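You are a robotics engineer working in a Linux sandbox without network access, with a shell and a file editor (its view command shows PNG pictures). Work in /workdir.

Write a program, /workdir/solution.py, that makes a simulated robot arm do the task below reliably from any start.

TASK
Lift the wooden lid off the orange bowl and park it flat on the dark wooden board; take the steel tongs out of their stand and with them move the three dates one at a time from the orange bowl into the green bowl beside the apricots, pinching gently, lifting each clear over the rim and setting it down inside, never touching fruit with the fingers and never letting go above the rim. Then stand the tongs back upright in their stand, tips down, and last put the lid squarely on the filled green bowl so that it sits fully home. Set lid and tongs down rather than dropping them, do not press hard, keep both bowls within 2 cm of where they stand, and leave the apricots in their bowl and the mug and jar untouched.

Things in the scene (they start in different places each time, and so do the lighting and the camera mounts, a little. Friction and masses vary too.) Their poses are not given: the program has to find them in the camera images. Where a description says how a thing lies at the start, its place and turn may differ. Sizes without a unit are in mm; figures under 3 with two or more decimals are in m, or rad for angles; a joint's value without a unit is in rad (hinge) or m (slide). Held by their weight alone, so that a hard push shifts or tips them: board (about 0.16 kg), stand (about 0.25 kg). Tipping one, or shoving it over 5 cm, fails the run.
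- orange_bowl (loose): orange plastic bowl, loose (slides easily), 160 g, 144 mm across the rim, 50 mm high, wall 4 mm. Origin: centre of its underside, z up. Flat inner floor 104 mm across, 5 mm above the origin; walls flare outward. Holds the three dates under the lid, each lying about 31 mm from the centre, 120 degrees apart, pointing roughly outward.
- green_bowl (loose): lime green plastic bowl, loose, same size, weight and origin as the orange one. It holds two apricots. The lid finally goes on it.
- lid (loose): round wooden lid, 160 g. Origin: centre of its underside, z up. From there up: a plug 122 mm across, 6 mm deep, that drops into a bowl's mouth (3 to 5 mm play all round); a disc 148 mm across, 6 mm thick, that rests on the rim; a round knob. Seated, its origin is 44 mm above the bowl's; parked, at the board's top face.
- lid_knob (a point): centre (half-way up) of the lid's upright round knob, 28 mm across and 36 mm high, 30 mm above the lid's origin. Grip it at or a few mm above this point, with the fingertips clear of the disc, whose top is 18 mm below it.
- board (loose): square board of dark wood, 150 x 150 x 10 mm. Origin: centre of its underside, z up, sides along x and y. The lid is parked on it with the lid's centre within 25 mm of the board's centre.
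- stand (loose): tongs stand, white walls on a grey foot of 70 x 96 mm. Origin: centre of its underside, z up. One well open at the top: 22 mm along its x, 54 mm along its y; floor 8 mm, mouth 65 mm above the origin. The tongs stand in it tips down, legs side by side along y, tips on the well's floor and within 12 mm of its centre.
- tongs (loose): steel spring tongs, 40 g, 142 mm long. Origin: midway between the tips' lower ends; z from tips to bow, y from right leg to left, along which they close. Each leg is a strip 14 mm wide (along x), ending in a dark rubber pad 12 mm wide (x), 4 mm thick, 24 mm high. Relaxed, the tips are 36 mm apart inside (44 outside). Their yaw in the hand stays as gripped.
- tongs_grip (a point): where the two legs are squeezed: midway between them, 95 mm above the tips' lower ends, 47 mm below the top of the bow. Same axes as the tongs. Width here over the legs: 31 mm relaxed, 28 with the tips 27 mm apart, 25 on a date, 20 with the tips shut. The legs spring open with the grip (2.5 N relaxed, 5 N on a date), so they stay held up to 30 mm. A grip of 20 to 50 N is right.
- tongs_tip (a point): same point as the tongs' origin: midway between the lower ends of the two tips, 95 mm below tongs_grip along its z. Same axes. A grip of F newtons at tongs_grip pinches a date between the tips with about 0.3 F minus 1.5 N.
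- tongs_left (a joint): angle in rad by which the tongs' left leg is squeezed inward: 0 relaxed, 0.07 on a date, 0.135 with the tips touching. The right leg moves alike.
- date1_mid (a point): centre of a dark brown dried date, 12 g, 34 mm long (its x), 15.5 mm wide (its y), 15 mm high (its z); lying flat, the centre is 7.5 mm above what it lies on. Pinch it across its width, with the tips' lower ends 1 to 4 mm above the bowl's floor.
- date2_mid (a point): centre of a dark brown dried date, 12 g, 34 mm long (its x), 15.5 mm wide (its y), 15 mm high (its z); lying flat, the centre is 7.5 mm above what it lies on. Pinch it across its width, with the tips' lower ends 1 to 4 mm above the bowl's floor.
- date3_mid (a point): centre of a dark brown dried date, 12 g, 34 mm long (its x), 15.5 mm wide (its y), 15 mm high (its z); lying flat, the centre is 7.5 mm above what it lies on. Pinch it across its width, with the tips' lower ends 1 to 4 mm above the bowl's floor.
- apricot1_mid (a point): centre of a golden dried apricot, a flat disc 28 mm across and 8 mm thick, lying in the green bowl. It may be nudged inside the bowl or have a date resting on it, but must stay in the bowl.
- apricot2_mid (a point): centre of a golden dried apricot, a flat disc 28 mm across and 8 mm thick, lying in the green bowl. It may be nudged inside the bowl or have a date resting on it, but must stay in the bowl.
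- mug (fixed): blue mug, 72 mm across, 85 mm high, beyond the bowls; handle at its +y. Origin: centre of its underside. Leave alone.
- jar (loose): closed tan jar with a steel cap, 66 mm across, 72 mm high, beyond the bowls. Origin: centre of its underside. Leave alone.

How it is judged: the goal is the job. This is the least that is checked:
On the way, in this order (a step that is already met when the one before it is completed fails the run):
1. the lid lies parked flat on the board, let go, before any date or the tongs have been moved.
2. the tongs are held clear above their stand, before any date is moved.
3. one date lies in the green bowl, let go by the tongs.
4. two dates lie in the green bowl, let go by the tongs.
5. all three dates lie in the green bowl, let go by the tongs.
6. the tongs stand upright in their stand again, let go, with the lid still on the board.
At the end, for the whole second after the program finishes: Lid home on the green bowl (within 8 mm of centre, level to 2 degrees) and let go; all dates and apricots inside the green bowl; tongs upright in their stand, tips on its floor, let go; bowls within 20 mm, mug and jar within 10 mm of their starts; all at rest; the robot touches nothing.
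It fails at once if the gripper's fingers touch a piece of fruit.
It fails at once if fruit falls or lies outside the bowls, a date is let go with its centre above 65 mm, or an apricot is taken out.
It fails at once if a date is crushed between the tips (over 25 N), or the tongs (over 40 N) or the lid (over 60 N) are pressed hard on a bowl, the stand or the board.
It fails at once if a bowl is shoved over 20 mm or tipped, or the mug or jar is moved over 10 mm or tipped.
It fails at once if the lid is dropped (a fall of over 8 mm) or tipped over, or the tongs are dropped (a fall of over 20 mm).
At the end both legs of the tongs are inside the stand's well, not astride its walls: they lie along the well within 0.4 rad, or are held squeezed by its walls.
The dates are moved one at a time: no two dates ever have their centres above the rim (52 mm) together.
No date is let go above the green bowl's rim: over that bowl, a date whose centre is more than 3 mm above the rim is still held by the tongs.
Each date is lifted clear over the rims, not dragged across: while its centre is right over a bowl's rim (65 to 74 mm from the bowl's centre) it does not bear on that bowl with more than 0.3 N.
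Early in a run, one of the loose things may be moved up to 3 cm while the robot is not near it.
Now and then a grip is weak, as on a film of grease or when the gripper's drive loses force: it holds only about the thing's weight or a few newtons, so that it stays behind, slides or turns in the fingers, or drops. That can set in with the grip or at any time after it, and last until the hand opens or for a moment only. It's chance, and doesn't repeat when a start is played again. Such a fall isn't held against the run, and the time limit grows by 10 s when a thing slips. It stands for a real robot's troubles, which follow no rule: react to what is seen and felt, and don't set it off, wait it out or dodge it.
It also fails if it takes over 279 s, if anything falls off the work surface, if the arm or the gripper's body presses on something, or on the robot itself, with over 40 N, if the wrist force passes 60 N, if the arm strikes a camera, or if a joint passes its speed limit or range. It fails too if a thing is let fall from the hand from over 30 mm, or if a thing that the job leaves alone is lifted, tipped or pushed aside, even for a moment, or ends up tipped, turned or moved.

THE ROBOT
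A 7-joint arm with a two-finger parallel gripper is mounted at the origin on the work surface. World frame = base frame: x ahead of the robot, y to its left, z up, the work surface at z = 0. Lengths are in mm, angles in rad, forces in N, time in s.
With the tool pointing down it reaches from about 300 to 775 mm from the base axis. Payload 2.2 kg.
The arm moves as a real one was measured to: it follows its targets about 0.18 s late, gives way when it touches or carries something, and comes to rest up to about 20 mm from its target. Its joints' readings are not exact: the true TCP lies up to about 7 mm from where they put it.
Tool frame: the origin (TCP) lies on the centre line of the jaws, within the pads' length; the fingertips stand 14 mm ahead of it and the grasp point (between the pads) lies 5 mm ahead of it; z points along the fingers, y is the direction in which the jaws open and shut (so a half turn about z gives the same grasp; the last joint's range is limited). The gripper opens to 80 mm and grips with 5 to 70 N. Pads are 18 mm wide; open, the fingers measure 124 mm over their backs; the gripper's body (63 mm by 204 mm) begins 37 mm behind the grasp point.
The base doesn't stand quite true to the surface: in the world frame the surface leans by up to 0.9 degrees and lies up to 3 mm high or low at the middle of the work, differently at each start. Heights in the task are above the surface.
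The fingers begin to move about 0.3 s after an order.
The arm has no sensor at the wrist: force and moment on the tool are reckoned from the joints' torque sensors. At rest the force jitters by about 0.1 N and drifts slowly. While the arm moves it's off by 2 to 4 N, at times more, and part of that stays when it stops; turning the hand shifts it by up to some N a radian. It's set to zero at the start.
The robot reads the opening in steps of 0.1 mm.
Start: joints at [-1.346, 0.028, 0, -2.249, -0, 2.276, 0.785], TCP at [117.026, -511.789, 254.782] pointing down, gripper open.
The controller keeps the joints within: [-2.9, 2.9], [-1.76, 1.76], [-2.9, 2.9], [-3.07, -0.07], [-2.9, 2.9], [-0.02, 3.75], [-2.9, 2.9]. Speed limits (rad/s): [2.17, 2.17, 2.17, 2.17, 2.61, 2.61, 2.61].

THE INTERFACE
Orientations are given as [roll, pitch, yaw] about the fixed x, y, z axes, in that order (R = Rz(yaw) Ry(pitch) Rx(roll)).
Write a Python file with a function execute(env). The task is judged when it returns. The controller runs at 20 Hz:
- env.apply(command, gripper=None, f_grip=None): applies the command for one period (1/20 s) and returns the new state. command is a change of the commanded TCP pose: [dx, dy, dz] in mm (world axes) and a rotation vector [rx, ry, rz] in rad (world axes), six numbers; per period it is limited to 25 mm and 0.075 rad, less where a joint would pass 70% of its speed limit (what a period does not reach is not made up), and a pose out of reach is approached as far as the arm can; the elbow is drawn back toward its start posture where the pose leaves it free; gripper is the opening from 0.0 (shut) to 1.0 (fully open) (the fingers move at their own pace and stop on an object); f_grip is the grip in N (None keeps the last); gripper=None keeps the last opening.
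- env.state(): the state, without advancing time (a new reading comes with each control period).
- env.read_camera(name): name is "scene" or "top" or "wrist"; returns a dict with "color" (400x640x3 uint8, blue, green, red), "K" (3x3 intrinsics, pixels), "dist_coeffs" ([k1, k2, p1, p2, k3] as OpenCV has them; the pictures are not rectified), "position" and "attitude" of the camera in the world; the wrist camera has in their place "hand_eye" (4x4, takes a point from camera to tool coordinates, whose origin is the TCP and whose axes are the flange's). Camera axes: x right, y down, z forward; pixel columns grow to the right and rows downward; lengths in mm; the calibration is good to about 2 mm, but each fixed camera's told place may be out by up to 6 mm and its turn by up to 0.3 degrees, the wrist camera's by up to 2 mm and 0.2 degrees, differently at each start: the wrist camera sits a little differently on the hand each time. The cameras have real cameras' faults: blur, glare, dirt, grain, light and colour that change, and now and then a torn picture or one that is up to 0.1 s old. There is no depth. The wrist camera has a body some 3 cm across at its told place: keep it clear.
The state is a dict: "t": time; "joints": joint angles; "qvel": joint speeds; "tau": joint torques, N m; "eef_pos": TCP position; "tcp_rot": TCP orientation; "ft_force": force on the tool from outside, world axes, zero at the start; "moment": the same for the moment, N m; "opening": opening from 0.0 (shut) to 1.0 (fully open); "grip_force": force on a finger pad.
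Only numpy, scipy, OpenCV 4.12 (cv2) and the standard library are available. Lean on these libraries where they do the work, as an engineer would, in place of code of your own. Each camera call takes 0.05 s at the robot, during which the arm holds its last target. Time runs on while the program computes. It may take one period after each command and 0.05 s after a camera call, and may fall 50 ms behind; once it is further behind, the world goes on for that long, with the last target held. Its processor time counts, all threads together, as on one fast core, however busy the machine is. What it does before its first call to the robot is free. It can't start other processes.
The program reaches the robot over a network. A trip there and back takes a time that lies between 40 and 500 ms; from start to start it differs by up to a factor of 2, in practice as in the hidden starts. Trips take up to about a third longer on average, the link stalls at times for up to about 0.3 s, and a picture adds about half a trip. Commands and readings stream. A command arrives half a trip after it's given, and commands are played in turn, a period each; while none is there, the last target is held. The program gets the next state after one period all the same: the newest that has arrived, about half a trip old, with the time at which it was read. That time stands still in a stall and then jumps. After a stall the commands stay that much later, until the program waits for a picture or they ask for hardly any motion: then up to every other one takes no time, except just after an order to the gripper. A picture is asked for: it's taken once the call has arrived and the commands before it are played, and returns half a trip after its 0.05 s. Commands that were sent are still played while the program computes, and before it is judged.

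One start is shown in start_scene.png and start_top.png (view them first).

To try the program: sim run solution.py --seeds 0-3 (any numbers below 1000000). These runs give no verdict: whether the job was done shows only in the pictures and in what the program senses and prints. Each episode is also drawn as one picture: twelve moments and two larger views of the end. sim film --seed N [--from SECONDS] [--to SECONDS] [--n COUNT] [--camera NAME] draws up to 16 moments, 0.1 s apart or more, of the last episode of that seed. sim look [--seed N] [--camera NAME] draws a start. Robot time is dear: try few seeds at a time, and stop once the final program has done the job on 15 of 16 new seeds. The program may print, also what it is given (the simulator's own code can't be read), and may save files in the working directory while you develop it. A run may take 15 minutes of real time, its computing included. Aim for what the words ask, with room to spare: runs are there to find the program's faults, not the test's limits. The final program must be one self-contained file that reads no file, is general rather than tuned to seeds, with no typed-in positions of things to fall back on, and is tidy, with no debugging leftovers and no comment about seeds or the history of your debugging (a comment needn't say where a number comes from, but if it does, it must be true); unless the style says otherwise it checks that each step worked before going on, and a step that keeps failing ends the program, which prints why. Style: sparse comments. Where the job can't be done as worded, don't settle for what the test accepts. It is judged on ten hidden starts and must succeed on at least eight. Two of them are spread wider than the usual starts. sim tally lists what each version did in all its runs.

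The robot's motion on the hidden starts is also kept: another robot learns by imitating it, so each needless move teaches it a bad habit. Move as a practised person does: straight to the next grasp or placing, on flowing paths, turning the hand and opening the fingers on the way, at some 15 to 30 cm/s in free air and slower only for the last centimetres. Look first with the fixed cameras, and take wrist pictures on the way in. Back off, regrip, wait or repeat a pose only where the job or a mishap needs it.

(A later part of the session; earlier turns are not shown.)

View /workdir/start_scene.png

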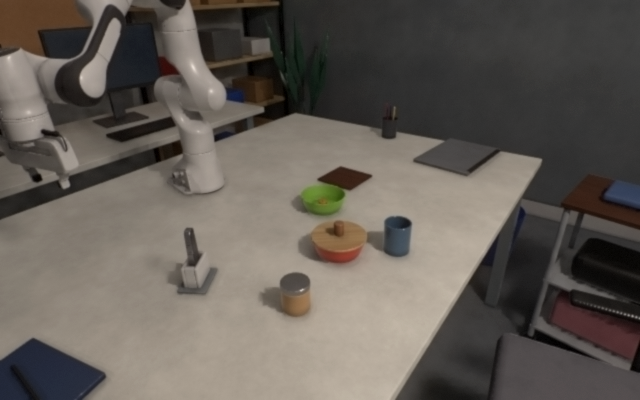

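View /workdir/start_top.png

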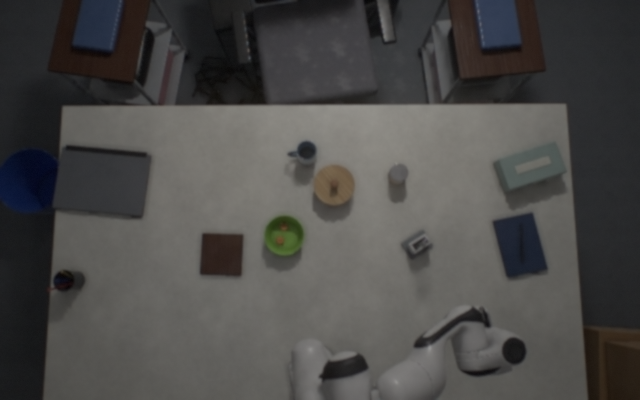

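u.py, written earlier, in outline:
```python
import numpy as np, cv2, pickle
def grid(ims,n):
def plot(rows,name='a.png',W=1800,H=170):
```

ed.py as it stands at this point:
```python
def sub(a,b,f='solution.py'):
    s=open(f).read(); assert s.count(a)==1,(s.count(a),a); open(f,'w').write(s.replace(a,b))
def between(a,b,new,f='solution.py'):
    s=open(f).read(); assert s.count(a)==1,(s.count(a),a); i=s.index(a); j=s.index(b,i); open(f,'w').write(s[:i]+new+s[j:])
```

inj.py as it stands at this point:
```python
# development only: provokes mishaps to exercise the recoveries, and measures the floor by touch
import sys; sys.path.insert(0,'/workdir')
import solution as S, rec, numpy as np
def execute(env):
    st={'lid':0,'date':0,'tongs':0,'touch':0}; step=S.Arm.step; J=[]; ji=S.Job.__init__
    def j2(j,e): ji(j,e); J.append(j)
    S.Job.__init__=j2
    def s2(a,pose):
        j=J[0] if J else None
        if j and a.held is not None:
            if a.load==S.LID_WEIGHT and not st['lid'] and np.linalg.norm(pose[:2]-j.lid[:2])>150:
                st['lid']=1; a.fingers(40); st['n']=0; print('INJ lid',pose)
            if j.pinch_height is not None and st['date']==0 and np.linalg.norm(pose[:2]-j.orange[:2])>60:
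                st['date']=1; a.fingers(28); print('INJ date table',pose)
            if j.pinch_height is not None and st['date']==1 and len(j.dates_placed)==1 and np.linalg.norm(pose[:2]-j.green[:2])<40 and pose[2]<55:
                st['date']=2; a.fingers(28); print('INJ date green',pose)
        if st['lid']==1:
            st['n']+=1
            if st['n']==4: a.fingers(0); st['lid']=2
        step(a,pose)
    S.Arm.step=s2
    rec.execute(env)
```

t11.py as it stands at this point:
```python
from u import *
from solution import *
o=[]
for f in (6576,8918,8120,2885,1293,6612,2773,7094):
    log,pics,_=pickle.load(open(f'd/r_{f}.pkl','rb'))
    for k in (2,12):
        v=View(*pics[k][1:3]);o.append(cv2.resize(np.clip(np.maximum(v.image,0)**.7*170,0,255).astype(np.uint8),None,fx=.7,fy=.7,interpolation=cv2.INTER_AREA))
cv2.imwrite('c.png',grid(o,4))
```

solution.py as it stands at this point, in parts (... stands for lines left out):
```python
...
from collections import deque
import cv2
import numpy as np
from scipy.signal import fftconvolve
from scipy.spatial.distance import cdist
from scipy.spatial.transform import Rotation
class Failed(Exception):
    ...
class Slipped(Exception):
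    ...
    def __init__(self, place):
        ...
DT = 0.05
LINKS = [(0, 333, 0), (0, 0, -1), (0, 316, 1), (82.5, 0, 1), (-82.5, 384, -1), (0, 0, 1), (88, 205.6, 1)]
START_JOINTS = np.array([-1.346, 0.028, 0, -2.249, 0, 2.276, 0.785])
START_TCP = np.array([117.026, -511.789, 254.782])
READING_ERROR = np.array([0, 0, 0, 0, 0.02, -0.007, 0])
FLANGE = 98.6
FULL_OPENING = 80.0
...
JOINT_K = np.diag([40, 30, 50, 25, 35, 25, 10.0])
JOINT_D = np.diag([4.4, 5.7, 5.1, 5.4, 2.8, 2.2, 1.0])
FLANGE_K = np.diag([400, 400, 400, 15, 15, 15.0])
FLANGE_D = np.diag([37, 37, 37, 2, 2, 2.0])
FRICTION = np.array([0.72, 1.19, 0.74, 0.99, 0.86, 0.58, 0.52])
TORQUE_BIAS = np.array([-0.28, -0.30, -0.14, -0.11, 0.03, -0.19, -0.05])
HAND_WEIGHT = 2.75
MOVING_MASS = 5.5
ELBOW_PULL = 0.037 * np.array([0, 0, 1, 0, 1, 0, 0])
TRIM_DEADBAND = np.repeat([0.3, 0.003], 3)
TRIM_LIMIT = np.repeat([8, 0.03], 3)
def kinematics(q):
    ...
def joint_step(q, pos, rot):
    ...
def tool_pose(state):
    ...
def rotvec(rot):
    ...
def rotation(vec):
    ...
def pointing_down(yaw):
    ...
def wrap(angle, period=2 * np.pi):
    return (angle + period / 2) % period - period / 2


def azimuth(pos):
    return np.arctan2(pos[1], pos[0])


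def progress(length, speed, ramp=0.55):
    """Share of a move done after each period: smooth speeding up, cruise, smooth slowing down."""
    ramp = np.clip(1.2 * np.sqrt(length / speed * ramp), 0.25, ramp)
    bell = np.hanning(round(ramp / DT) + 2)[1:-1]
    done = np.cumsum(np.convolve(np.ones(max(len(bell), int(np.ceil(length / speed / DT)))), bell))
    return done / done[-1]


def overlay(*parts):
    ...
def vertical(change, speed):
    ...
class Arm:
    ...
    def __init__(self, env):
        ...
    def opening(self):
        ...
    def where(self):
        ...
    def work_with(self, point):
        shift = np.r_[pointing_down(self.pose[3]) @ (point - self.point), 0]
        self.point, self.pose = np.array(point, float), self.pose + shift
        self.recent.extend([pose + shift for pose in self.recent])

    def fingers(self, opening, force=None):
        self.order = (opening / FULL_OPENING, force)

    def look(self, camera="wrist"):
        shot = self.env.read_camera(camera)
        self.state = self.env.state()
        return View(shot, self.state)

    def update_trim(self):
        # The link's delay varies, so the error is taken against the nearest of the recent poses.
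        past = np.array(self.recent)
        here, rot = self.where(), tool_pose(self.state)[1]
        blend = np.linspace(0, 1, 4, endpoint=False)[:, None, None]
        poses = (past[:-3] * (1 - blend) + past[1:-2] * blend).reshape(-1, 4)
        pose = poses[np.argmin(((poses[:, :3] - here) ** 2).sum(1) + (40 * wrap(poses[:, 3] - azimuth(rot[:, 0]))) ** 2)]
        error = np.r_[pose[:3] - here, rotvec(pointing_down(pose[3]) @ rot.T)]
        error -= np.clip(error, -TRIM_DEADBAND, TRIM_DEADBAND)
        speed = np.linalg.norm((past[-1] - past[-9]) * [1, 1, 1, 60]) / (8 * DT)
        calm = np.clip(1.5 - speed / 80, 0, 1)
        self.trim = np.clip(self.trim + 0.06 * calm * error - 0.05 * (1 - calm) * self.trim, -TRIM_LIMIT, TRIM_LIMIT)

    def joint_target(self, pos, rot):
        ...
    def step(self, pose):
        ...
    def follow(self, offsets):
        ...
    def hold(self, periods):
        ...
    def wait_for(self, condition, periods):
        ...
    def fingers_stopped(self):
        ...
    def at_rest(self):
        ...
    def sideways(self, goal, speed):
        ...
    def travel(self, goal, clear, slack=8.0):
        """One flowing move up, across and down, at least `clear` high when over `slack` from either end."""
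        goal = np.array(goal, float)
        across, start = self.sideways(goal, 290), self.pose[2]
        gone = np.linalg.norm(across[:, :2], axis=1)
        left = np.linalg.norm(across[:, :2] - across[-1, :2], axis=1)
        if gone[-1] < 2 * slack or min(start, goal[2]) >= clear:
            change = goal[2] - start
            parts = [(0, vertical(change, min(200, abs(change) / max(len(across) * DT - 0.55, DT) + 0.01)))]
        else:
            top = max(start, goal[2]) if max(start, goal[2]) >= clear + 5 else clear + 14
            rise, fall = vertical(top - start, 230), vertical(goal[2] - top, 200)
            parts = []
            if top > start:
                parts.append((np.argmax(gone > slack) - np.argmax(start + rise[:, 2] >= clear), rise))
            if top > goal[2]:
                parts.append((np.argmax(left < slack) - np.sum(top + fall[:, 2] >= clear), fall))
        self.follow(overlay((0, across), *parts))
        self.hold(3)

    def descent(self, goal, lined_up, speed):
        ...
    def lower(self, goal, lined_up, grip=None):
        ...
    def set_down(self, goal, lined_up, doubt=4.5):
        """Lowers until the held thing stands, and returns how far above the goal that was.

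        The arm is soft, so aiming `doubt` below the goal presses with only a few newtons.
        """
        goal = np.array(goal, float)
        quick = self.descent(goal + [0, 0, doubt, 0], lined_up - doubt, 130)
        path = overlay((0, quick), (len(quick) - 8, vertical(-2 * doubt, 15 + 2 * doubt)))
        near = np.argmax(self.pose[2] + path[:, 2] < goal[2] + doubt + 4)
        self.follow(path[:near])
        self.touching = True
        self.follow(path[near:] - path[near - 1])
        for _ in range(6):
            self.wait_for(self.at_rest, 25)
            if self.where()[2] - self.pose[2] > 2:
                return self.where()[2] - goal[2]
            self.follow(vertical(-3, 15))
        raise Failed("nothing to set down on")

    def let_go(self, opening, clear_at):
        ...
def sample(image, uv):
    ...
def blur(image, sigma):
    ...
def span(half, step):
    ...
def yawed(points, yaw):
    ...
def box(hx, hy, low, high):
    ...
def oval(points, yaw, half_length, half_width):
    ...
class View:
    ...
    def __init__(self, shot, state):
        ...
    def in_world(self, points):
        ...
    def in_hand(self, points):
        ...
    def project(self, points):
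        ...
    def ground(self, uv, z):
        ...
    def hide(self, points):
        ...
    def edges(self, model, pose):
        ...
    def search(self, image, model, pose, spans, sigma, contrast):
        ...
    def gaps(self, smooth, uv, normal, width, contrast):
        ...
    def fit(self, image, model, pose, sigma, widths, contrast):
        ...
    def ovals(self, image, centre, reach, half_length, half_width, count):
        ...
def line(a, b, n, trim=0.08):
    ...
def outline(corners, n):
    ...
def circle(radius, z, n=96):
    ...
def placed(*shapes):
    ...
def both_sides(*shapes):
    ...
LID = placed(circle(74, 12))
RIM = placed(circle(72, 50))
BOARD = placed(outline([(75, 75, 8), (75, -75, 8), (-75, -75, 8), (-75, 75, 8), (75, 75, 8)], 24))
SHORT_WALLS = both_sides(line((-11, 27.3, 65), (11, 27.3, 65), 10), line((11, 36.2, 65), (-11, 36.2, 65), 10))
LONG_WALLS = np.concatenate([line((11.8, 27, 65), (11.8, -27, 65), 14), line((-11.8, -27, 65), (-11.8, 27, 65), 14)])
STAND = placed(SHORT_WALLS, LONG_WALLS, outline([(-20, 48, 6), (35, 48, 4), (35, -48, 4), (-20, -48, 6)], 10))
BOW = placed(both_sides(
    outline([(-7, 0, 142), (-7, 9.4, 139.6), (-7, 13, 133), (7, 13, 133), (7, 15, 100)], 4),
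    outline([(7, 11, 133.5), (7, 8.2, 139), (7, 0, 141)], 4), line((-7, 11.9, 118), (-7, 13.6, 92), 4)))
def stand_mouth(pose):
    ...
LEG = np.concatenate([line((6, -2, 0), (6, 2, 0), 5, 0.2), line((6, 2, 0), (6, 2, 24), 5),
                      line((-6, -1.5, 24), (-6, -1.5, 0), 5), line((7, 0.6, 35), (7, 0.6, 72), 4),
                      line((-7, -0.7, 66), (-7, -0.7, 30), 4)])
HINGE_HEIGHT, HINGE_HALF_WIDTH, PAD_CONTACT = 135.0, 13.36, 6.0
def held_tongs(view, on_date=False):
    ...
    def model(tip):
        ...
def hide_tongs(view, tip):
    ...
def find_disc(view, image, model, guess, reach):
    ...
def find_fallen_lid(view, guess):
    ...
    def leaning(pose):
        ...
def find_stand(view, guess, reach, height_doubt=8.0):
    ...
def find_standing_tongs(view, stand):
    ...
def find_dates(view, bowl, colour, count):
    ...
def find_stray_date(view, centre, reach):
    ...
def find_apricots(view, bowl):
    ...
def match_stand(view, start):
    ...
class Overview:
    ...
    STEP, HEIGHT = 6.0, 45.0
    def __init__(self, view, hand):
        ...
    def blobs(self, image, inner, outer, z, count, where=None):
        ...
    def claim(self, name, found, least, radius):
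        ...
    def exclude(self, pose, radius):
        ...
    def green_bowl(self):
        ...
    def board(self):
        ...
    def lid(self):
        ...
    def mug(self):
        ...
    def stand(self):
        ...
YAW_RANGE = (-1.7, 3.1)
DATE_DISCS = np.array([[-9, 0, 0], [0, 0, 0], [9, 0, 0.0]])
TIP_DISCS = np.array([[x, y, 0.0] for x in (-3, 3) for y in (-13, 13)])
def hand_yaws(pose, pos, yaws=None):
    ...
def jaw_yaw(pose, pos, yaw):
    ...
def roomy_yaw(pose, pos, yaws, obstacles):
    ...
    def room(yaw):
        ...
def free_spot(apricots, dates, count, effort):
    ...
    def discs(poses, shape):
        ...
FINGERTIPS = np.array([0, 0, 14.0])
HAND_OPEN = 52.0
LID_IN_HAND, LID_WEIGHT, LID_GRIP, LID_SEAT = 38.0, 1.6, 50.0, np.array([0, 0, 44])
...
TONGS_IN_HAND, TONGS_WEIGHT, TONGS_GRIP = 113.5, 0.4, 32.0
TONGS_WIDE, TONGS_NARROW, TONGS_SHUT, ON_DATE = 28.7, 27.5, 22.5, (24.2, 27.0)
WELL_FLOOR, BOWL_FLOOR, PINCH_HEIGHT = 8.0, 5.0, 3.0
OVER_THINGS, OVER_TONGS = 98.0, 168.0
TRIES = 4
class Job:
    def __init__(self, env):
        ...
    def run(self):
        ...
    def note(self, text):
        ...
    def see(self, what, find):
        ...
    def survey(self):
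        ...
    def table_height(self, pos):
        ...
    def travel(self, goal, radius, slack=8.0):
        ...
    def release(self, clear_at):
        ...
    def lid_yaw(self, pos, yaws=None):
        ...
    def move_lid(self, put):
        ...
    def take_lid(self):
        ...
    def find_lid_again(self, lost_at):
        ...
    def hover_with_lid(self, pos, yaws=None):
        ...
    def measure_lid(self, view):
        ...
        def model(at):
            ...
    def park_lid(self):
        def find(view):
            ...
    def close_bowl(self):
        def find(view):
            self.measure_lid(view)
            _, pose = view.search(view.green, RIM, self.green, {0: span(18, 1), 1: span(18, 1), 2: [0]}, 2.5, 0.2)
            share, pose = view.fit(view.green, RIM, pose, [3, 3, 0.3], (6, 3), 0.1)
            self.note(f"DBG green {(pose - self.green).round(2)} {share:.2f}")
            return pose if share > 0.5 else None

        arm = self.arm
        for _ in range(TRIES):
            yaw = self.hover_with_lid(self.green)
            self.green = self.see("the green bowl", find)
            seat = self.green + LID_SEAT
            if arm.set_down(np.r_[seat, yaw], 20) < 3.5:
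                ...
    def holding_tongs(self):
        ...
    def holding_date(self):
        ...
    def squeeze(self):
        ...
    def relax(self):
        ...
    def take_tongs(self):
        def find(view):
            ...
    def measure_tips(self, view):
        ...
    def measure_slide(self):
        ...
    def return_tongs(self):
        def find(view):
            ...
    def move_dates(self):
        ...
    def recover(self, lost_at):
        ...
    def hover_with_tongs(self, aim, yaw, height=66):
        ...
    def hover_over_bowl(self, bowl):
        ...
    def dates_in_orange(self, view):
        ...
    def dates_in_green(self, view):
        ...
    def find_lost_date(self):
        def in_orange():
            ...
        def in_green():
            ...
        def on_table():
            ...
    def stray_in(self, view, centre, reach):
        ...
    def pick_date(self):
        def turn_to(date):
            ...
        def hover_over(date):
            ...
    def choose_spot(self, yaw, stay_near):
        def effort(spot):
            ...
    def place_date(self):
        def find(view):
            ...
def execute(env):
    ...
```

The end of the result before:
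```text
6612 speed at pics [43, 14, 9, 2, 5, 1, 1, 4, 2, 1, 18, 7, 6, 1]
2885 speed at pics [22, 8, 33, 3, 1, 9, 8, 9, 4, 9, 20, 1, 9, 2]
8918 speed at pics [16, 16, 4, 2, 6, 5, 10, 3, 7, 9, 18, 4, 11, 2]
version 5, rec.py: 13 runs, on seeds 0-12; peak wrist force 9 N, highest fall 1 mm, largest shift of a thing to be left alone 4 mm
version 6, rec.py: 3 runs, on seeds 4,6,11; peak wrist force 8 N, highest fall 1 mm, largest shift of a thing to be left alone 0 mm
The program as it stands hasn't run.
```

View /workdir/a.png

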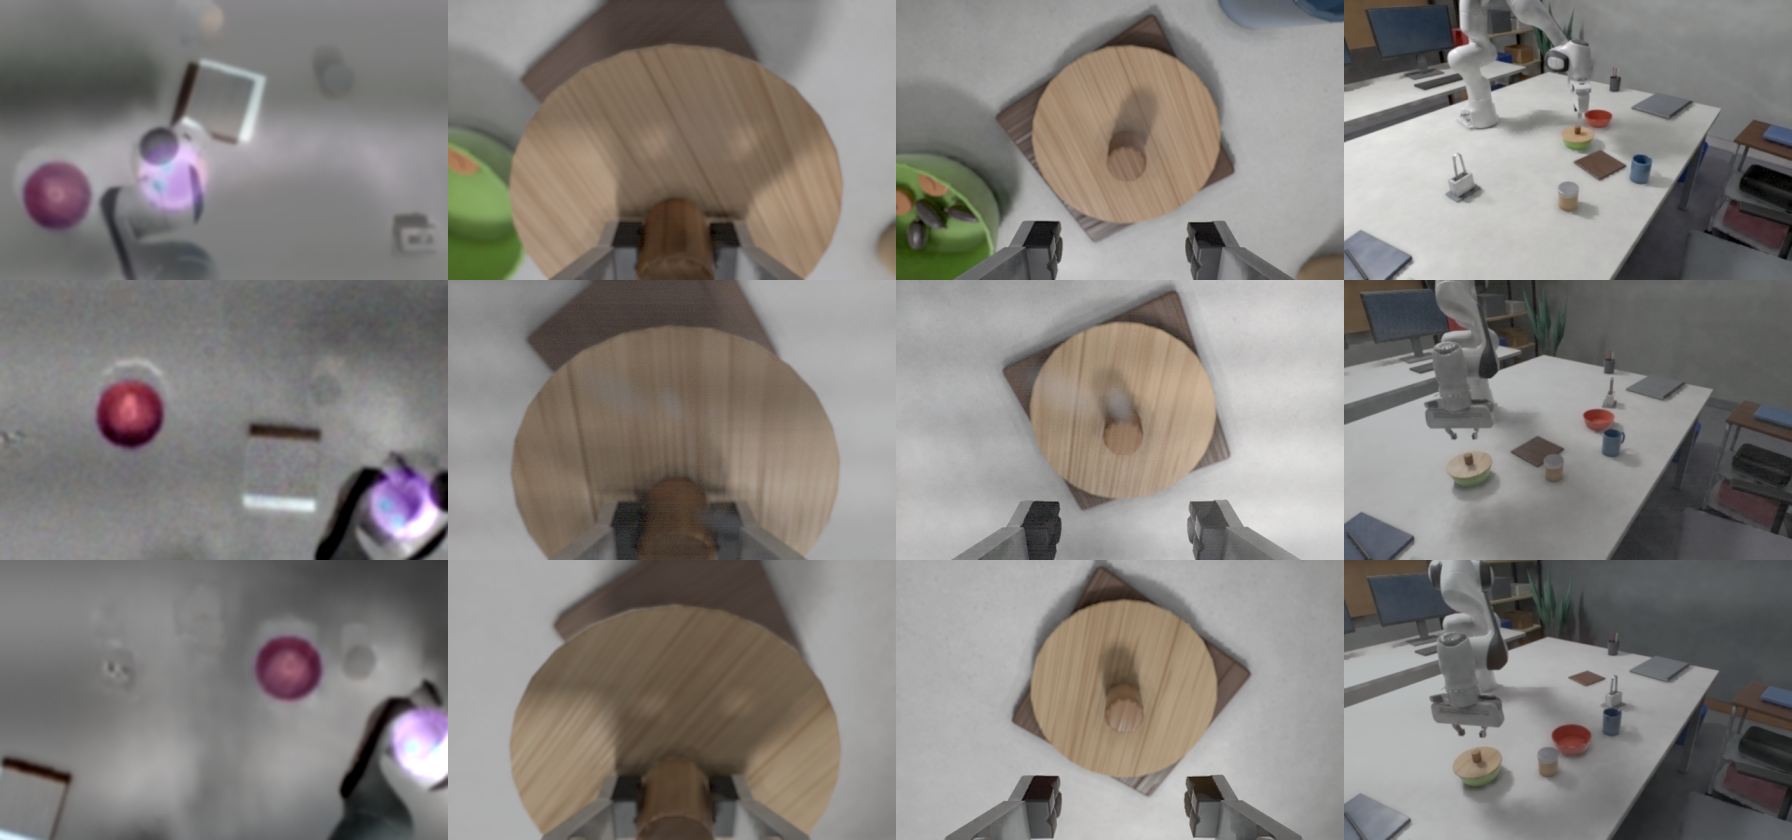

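```bash
cd /workdir; python3 - <<'E'
from u import *
import glob
o=[]
for f in [f'pics/film_22_{i}.png' for i in range(3)]+[f'pics/film_32_{i}.png' for i in range(3,13)]:
    im=cv2.imread(f).astype(np.float32);a=im[0:225,0:300];b=im[450:675,900:1200]
    b=b*a.mean()/b.mean()
    d=np.clip(128+(b-a)*3,0,255).astype(np.uint8)[70:200,40:230];d=cv2.resize(d,None,fx=2.4,fy=2.4,interpolation=cv2.INTER_CUBIC);cv2.putText(d,f[10:],(5,20),0,.7,(0,255,255),2);o.append(d)
cv2.imwrite('a.png',grid(o,4))
E
```

View /workdir/a.png

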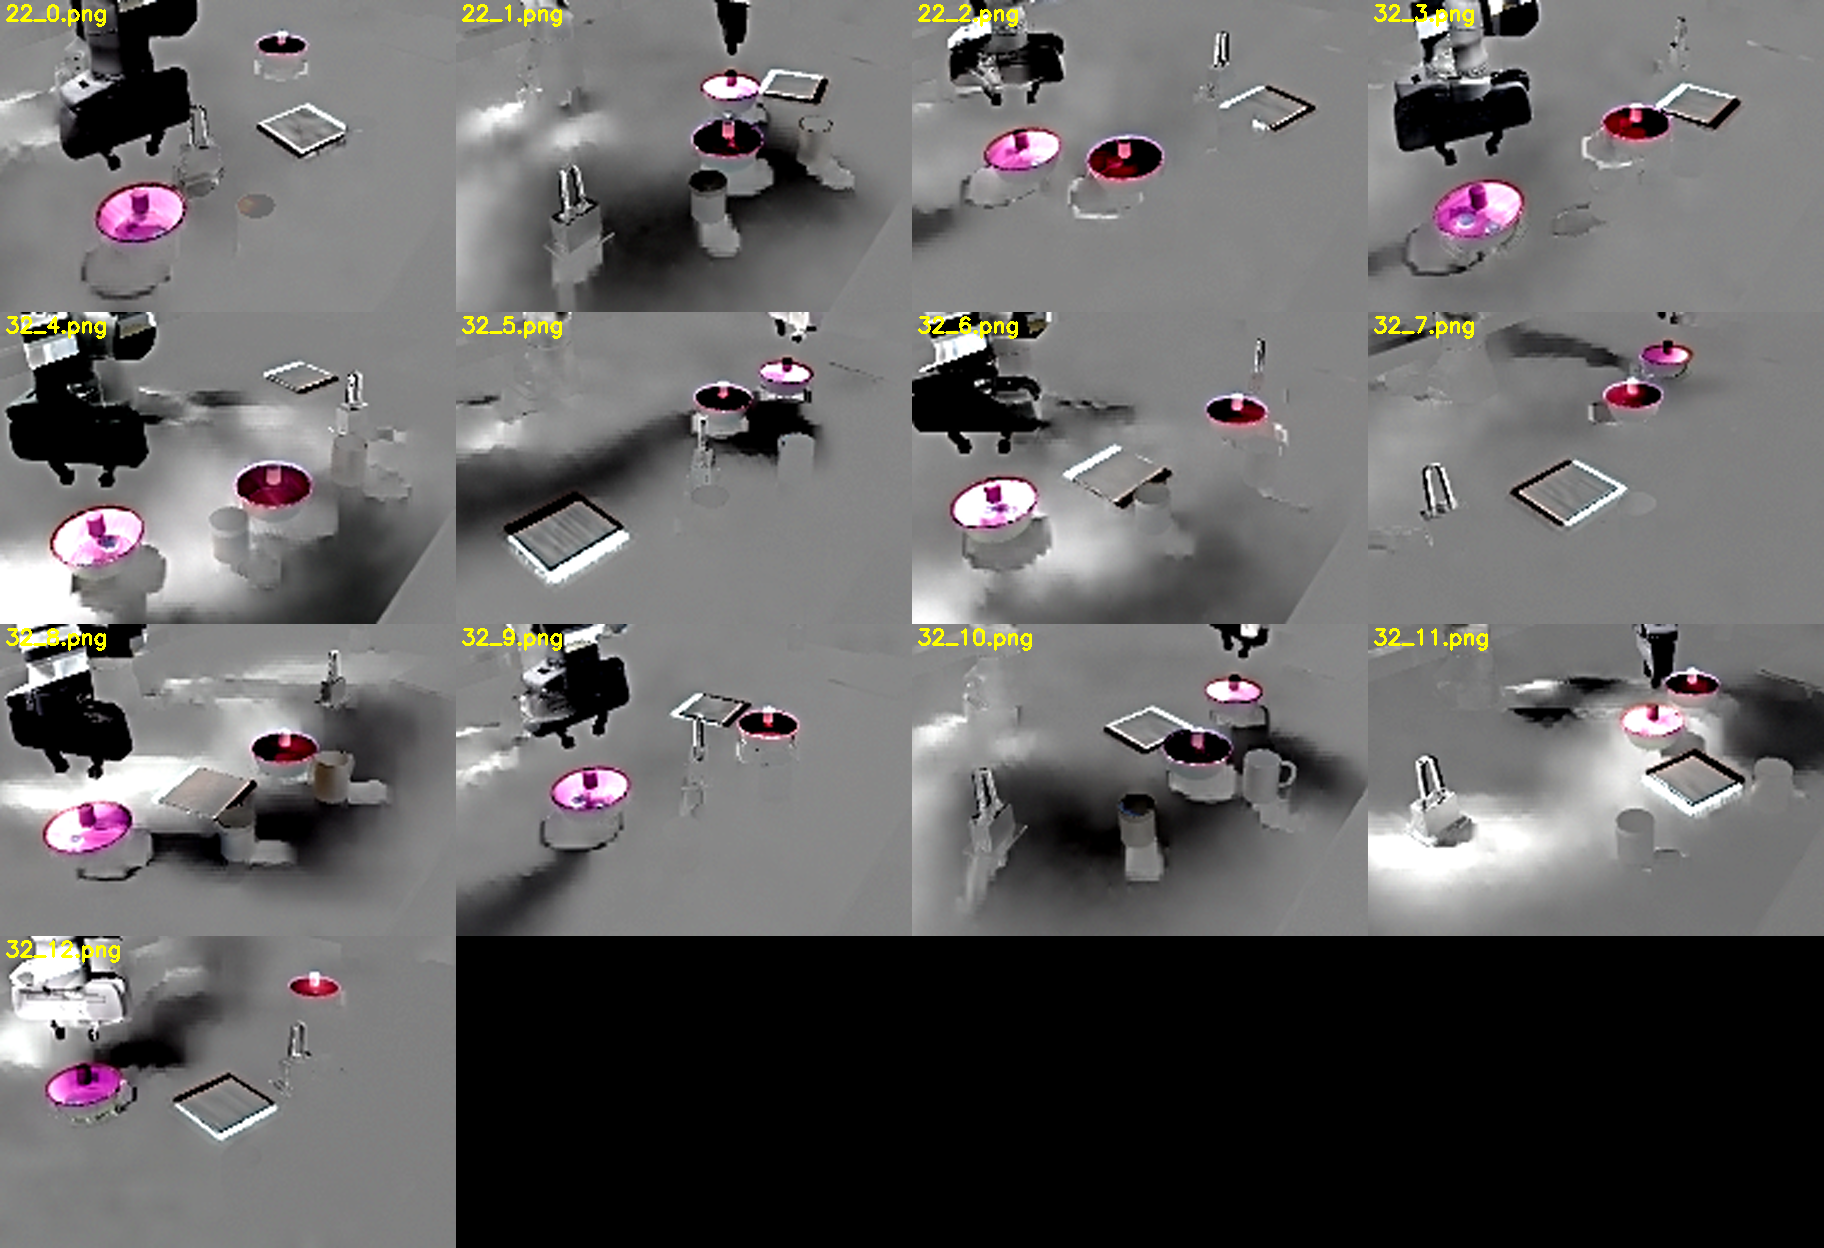

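```bash
cd /workdir; cat > t14.py <<'E'
from u import *
from solution import *
import sys
rows=[]
for f in sys.argv[1:]:
    log,pics,_=pickle.load(open(f'd/r_{f}.pkl','rb'));log=log[:470]
    t=np.array([l[2]['t'] for l in log]);X=np.array([(lambda p,R:p+R@l[3][1])(*tool_pose(l[2])) for l in log]);P=np.array([l[3][0][:3] for l in log])
    E=np.zeros_like(X)
    for k in range(len(log)):
        c=P[max(0,k-9):k+1];c=np.concatenate([np.linspace(a,b,20) for a,b in zip(c,c[1:])]) if len(c)>1 else c
        E[k]=X[k]-c[np.argmin(((c-X[k])**2).sum(1))]
    V=np.array([np.linalg.norm(kinematics(l[2]['joints'])[2][:3]@l[2]['qvel'])*1000 for l in log]);tp=np.array([p[2]['t'] for p in pics[1:7] if p[2]['t']<t[-1]])
    rows+=[('err',*[(t,E[:,i].clip(-6,6)) for i in range(3)]),('speed',(t,V.clip(0,100)),(t[1:],(np.linalg.norm(np.diff(P,axis=0),axis=1)*20).clip(0,100)),(np.repeat(tp,3),np.tile([0,100,0],len(tp))))]
plot(rows,H=200)
E
python3 t14.py 6612 2885
```

View /workdir/a.png

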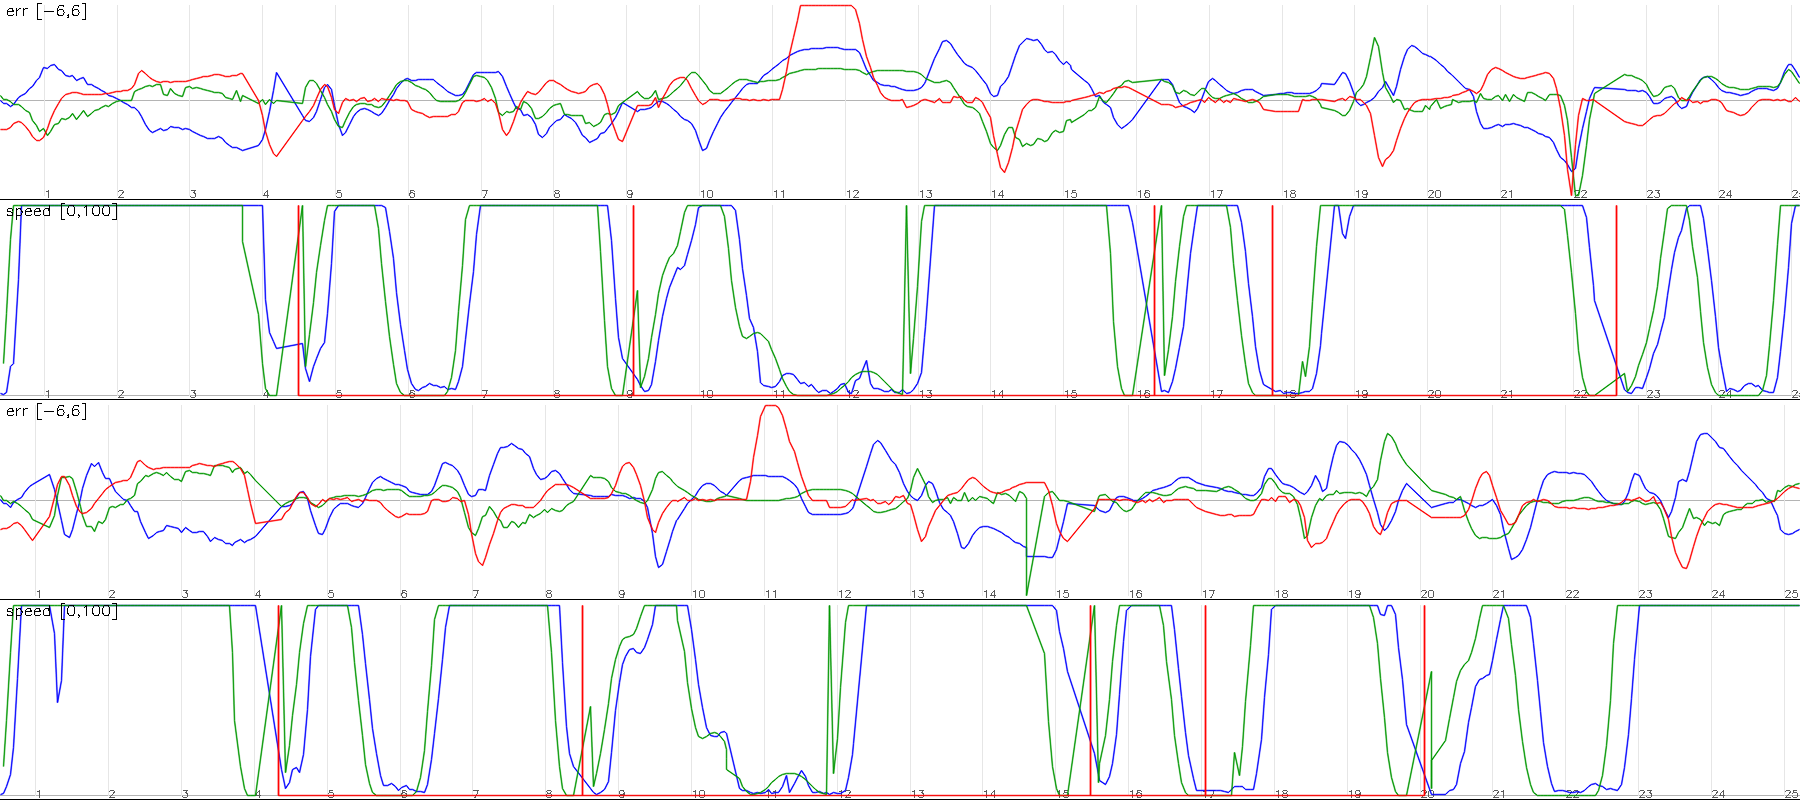

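```bash
cd /workdir; python3 - <<'E'
from ed import *
between('    def look(self','    def update_trim','''    def look(self, camera="wrist"):
        """Takes a picture. As it may be a little old, it is taken again if the hand was still moving."""
        for _ in range(3):
            shot = self.env.read_camera(camera)
            self.state = self.env.state()
            if np.linalg.norm(kinematics(self.state["joints"])[2][:3] @ self.state["qvel"]) < 0.012:
                break
            self.hold(2)
        return View(shot, self.state)

''')
sub("        self.follow(overlay((0, across), *parts))\n        self.hold(3)","        self.follow(overlay((0, across), *parts))\n        self.hold(5)")
sub("speed, ramp=0.55)","speed, ramp=0.6)")
sub("DT - 0.55, DT)","DT - 0.6, DT)")
sub("if arm.set_down(np.r_[seat, yaw], 20) < 3.5:","if arm.set_down(np.r_[seat, yaw], 20, doubt=3.5) < 3.5:")
sub("self.pose[2] > 2:","self.pose[2] > 1.7:")
E
sim run inj.py --seeds 3,5,7,12 > o3.txt 2>&1; grep -v -E "tips near" o3.txt | cut -c1-190
```

```text
seed 3: ran (112.73 s, 0.87 s of it while the program computed)
  peaks (forces smoothed over 0.04 s; joint_speed as a share of its limit): {'wrist_N': 7.5, 'joint_speed': 0.38}
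  printed:
      3.8 s  DBG lid [576.6 -35.6  42.8] green [ 522.9 -418.8   -1.2] stand [452.1 359.4  -1.2   1. ]
      5.8 s  lid gripped
    INJ lid [578.09424843 125.45525687 102.40080833   0.72426278]
      8.0 s  DBG lid in hand [ 1.  -1.5 61.1] 0.12
      8.0 s  DBG board [21.6  -7.8  -0.    0.04] 1.00 [15  7]
      8.5 s  the lid slipped
     10.4 s  DBG fallen lid [578.8 178.7  10.9] [ 0.01 -0.01]
     12.9 s  lid gripped
     14.5 s  DBG lid in hand [-1.6 -0.3 36.9] 0.92
     14.5 s  DBG board [ 0.66 -0.37  0.   -0.  ] 1.00 [16  8]
     17.9 s  lid parked
     17.9 s  DBG rest 2.8
     22.0 s  DBG stand [449.42 359.21  -0.55   0.91] tongs [-2.12 -2.57  8.   -0.02] near [ 1.59 -0.83  0.1   0.  ]
     22.4 s  tongs gripped
     22.4 s  DBG [  0.    0.  112.3] 4.2
     25.8 s  DBG orange [576.5 -34.2  -1.7] dates [[-2.5, -28.8, 12.5, 0.7], [-25.0, 18.8, 12.5, 2.6], [31.2, 11.2, 12.5, 1.6]]
     27.9 s  date pinched
     27.9 s  DBG 25.5 [ 1.1  0.3 -0.6]
    INJ date table [ 567.15467658 -100.30093343  107.54407428    0.58194361]
     30.1 s  the date slipped
     33.8 s  DBG slide 22.51 0.1
     36.5 s  DBG rest -0.0
     37.3 s  tongs in their stand
     40.4 s  DBG stand [450.54 358.52  -0.09   0.92] tongs [ 0.9  -4.08  8.   -0.01] near [ 0.38 -0.09 -0.43 -0.  ]
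     40.8 s  tongs gripped
     40.8 s  DBG [  0.    0.  112.9] 4.1
     44.0 s  DBG lost date [] [ 546.6430884  -180.14979484    6.31549442    0.26179939]
     47.7 s  date pinched
     47.7 s  DBG 25.3 [-0.3  0.6 -0.2]
     51.9 s  DBG [-11.   19.1   2.9] rest 0.1 green [ 522.4 -422.2   -2.4]
     52.7 s  date 1 set down
     55.8 s  DBG orange [577.3 -34.3  -1.5] dates [[-23.8, 18.8, 12.5, 2.6], [31.2, 11.2, 12.5, 1.6]]
     57.5 s  date pinched
     57.5 s  DBG 25.3 [ 0.   0.2 -0.7]
    INJ date green [ 515.72910538 -450.77066005   52.58960505   -1.30899694]
     62.7 s  the date slipped
     67.8 s  DBG slide 22.51 0.1
     70.8 s  DBG rest 0.5
     71.7 s  tongs in their stand
     75.0 s  DBG stand [450.52 358.48  -0.19   0.92] tongs [ 0.52 -4.07  8.   -0.  ] near [ 0.4  -0.07 -0.32 -0.  ]
     75.4 s  tongs gripped
     75.4 s  DBG [  0.    0.  112.8] 4.1
     80.0 s  DBG lost date [array([ -7.5       , -32.5       ,   1.70169602]), array([-10.        ,  16.25      ,   2.87979327])] None
     83.6 s  DBG orange [576.3 -36.1  -1.6] dates [[31.2, 10.0, 12.5, 1.6]]
     85.7 s  date pinched
     85.7 s  DBG 25.3 [-0.2  0.4 -1.1]
     90.8 s  DBG [ 21.9 -21.9   0.8] rest -0.9 green [ 521.7 -422.    -2.7]
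     91.4 s  date 3 set down
     97.8 s  DBG rest -0.4
     98.6 s  tongs in their stand
    101.2 s  DBG lid [620.5 186.6  11.3] green [ 521.7 -422.    -2.7] stand [450.3 359.   -0.5   0.9]
    103.2 s  lid gripped
    106.9 s  DBG lid in hand [-1.2 -0.4 36.7] 1.00
    106.9 s  DBG green [ 0.46 -0.03  0.03] 1.00
    111.1 s  lid on the green bowl, 1.2 mm from where it was aimed
    done
    saved d/r_6576.pkl
seed 5: ran (61.83 s, 1.12 s of it while the program computed)
  peaks (forces smoothed over 0.04 s; joint_speed as a share of its limit): {'wrist_N': 8.35, 'joint_speed': 0.41}
  printed:
      4.0 s  DBG lid [459.5 155.   43.7] green [507.6 392.4  -0.3] stand [ 597.5 -119.3   -0.3    0.6]
      6.0 s  lid gripped
    INJ lid [468.23489007   3.93735219 181.676525     0.0377053 ]
      8.6 s  the lid slipped
     10.7 s  DBG fallen lid [472.  -97.5  -3.7] [0.   0.01]
     13.3 s  lid gripped
     16.7 s  DBG lid in hand [ 0.8 -0.3 35.9] 0.83
     16.7 s  DBG board [-26.95   7.09  -0.     0.03] 0.94 [ 4 11]
     19.4 s  lid parked
     19.4 s  DBG rest -5.3
     24.6 s  DBG stand [ 601.25 -120.18   -1.8     0.52] tongs [-1.2  -1.89  8.   -0.01] near [-0.07 -1.    0.59  0.01]
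     24.9 s  tongs gripped
     24.9 s  DBG [  0.    0.  112.3] 4.0
     27.9 s  DBG orange [459.6 154.1  -0.4] dates [[13.8, 26.2, 12.5, 0.8], [-27.5, -1.2, 12.5, 2.1], [17.5, -30.0, 12.5, 3.0]]
     30.1 s  date pinched
     30.1 s  DBG 25.3 [ 0.5  0.5 -0.4]
    INJ date table [484.0267278  216.48237982 108.41682938   0.83515007]
     32.2 s  the date slipped
     35.6 s  DBG slide 22.36 -1.0
     38.3 s  DBG rest 1.1
     39.3 s  tongs in their stand
     42.6 s  DBG stand [ 601.48 -120.62   -1.73    0.52] tongs [ 1.18 -4.35  8.    0.01] near [ 0.05 -0.08  0.62  0.  ]
     42.9 s  tongs gripped
     42.9 s  DBG [  0.    0.  112.2] 4.3
     46.0 s  DBG lost date [] [475.86354121 319.263233     7.04439877   2.48709418]
     51.4 s  date pinched
     51.4 s  DBG 26.7 [2.2 1.9 4.7]
     53.2 s  the date slipped
     55.0 s  DBG lost date [] [558.19546884 295.71742874   7.09810887   0.78539816]
     57.7 s  the fallen date not recognised, looking again
     58.5 s  the fallen date not recognised, looking again
     59.4 s  the fallen date not recognised, looking again
    stopped: cannot find the fallen date
    saved d/r_8120.pkl
seed 7: ran (117.42 s, 0.89 s of it while the program computed)
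  peaks (forces smoothed over 0.04 s; joint_speed as a share of its limit): {'wrist_N': 6.11, 'joint_speed': 0.49}
  printed:
      4.0 s  DBG lid [453.1 131.8  46.3] green [376.5 410.2   2.3] stand [ 446.5 -429.     2.3    2.9]
      5.9 s  lid gripped
    INJ lid [483.70118235 -15.58734973 114.33554939  -0.22194349]
      8.3 s  the lid slipped
     10.3 s  DBG fallen lid [499.7 -98.5   6.4] [-0.01 -0.08]
     13.0 s  lid gripped
     15.4 s  DBG lid in hand [-1.7  1.8 37.8] 0.45
     15.4 s  DBG board [ -9.39 -12.98  -0.     0.05] 1.00 [11 11]
     18.8 s  lid parked
     18.8 s  DBG rest 0.8
     23.0 s  DBG stand [ 445.19 -434.88   -2.74   -0.27] tongs [-2.19 -0.44  8.   -0.03] near [ 1.69  0.57  0.4  -0.01]
     23.4 s  tongs gripped
     23.4 s  DBG [  0.    0.  112.7] 4.1
     27.3 s  DBG orange [452.5 130.2   1.8] dates [[-23.8, 18.8, 12.5, 1.2], [27.5, 13.8, 12.5, 0.4], [-2.5, -32.5, 12.5, 2.1]]
     29.5 s  date pinched
     29.5 s  DBG 25.3 [-0.7  0.1 -1.4]
    INJ date table [424.68970511 186.62786014 111.06446179   1.23033674]
     31.8 s  the date slipped
     36.5 s  DBG slide 22.51 0.1
     39.2 s  DBG rest 0.6
     40.1 s  tongs in their stand
     43.3 s  DBG stand [ 446.23 -434.01   -2.59   -0.27] tongs [-1.03  2.65  8.   -0.02] near [ 0.71 -0.29  0.43  0.  ]
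     43.7 s  tongs gripped
     43.7 s  DBG [  0.    0.  112.4] 3.9
     47.8 s  DBG lost date [] [401.13476887 310.21577787   9.48329269   2.61799388]
     54.8 s  date pinched
     54.8 s  DBG 25.3 [-0.2  0.6 -0.6]
     58.9 s  DBG [21.9 21.9  1.8] rest -2.2 green [379.4 405.2   6. ]
     59.4 s  date 1 set down
     62.5 s  DBG orange [454.3 129.    2.4] dates [[-1.2, -32.5, 12.5, 2.1], [28.8, 13.8, 12.5, 0.4]]
     64.2 s  date pinched
     64.2 s  DBG 25.3 [-0.1  0.1 -1.1]
    INJ date green [380.75069233 436.71332634  50.99266654   2.35619449]
     68.8 s  the date slipped
     74.3 s  DBG slide 22.36 -1.0
     77.0 s  DBG rest 0.4
     77.9 s  tongs in their stand
     81.1 s  DBG stand [ 446.32 -434.     -2.44   -0.27] tongs [-3.16 -4.79  8.   -0.04] near [ 0.52 -0.33  0.14  0.  ]
     81.5 s  tongs gripped
     81.5 s  DBG [  0.    0.  112.7] 4.0
     86.3 s  DBG lost date [array([-5.        , 32.5       ,  2.35619449]), array([25.        , 22.5       ,  1.83259571])] None
     88.8 s  DBG orange [451.8 130.6   1.8] dates [[27.5, 13.8, 12.5, 0.4]]
     90.6 s  date pinched
     90.6 s  DBG 25.3 [-0.4  0.2 -0.7]
     95.0 s  DBG [ 26.8 -15.5   1. ] rest -1.3 green [378.8 407.    5.9]
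     95.5 s  date 3 set down
    102.2 s  DBG rest -0.4
    103.0 s  tongs in their stand
    105.6 s  DBG lid [ 529.8 -220.8    9.9] green [378.8 407.    5.9] stand [ 446.9 -433.3   -2.3   -0.3]
    107.6 s  lid gripped
    111.5 s  DBG lid in hand [-0.8 -1.7 37.2] 0.96
    111.5 s  DBG green [ 1.53 -0.38  0.04] 1.00
    115.7 s  lid on the green bowl, 2.6 mm from where it was aimed
    done
    saved d/r_5377.pkl
seed 12: ran (110.49 s, 0.79 s of it while the program computed)
  peaks (forces smoothed over 0.04 s; joint_speed as a share of its limit): {'wrist_N': 13.04, 'joint_speed': 0.4}
  printed:
      5.0 s  DBG lid [417.7 413.2  42. ] green [ 319.2 -308.4   -2. ] stand [615.9  18.2  -2.    2.7]
      7.0 s  lid gripped
    INJ lid [452.3252638  253.91369643 180.00580684   0.31502002]
      9.7 s  the lid slipped
     11.9 s  DBG fallen lid [469.  147.4   0.1] [0.01 0.  ]
     14.5 s  lid gripped
     15.9 s  the lid slipped
     17.3 s  DBG fallen lid [473.5 151.8  -0.2] [ 0.01 -0.  ]
     19.9 s  lid gripped
     23.3 s  DBG lid in hand [-0.6 -0.2 35.6] 1.00
     23.3 s  DBG board [-6.39  6.32 -0.   -0.07] 0.43 [11  6]
     23.3 s  the board not recognised, looking again
     24.2 s  DBG lid in hand [-0.5 -0.2 35.7] 1.00
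     24.2 s  DBG board [-10.33   3.39  -0.     0.02] 0.89 [11  8]
     27.8 s  lid parked
     27.8 s  DBG rest 5.8
     31.9 s  DBG stand [616.83  17.84   4.08  -0.32] tongs [-1.79  0.91  8.   -0.  ] near [ 0.88 -0.67  0.66 -0.  ]
     32.2 s  tongs gripped
     32.2 s  DBG [  0.    0.  112.7] 4.2
     35.9 s  DBG orange [417.5 413.6  -2.2] dates [[-23.8, 20.0, 12.5, 0.8], [1.2, -32.5, 12.5, 1.3], [30.0, 11.2, 12.5, 2.4]]
     38.2 s  date pinched
     38.2 s  DBG 25.3 [ 0.1  0.4 -0.1]
    INJ date table [406.5408482  352.67201382 109.94521834   0.61599856]
     40.9 s  the date slipped
     43.5 s  DBG slide 22.51 0.1
     46.2 s  DBG rest 0.5
     47.1 s  tongs in their stand
     50.6 s  DBG stand [617.26  17.85   4.46  -0.31] tongs [-2.6  -2.57  8.    0.01] near [ 0.44 -0.48  0.36 -0.01]
     50.9 s  tongs gripped
     50.9 s  DBG [  0.    0.  112.1] 3.9
     53.6 s  DBG lost date [] [415.72042214 265.32751352   6.55646045   1.30899694]
     58.7 s  the date slipped
     63.0 s  the date slipped
     68.0 s  the tongs slipped
     72.4 s  the tongs in their stand not recognised, looking again
     73.2 s  the tongs in their stand not recognised, looking again
     75.9 s  DBG stand [616.78  17.95   4.11  -0.32] tongs [ 17.05 -11.48   8.    -0.01] near [ 1.03 -0.24  0.63 -0.01]
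     77.9 s  the tongs slipped
     80.1 s  the tongs in their stand not recognised, looking again
     80.9 s  the tongs in their stand not recognised, looking again
     83.6 s  DBG stand [616.82  17.78   4.26  -0.32] tongs [ 16.7  -11.35   8.     0.  ] near [ 0.97 -0.22  0.39 -0.01]
     85.6 s  the tongs slipped
     87.6 s  the tongs in their stand not recognised, looking again
     88.4 s  the tongs in their stand not recognised, looking again
     91.1 s  DBG stand [616.83  17.72   4.14  -0.32] tongs [ 16.66 -11.38   8.     0.  ] near [ 0.57 -0.16  0.13 -0.01]
     93.1 s  the tongs slipped
     95.1 s  the tongs in their stand not recognised, looking again
     96.0 s  the tongs in their stand not recognised, looking again
     98.9 s  DBG stand [616.84  17.68   4.29  -0.32] tongs [ 16.8  -11.4    8.     0.01] near [ 0.81 -0.17  0.36 -0.  ]
    100.9 s  the tongs slipped
    102.9 s  the tongs in their stand not recognised, looking again
    103.8 s  the tongs in their stand not recognised, looking again
    106.4 s  DBG stand [616.85  17.65   4.06  -0.32] tongs [ 16.71 -11.42   8.     0.  ] near [ 1.05 -0.12  0.7  -0.01]
    108.4 s  the tongs slipped
    stopped: the grip keeps failing
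    saved d/r_7094.pkl
seed 3 drawn, picture: /workdir/pics/film_39_3.png
seed 5 drawn, picture: /workdir/pics/film_39_5.png
seed 7 drawn, picture: /workdir/pics/film_39_7.png
seed 12 drawn, picture: /workdir/pics/film_39_12.png
4 run
```

```bash
cd /workdir; python3 - <<'E'
from u import *
from solution import *
o=[]
for f,ts in ((8120,(45,48,54,57)),(7094,(53,56,60,65,72,76)),(5377,(47,51))):
    log,pics,_=pickle.load(open(f'd/r_{f}.pkl','rb'))
    for t in ts:
        p=min(pics,key=lambda p:abs(p[2]['t']-t-.5));v=View(*p[1:3]);im=np.clip(np.maximum(v.image,0)**.7*170,0,255).astype(np.uint8);cv2.putText(im,f'{f} t={p[2]["t"]:.1f}',(10,30),0,1,(0,255,255),2);o.append(cv2.resize(im,None,fx=.7,fy=.7,interpolation=cv2.INTER_AREA))
cv2.imwrite('a.png',grid(o,4))
E
```

View /workdir/a.png

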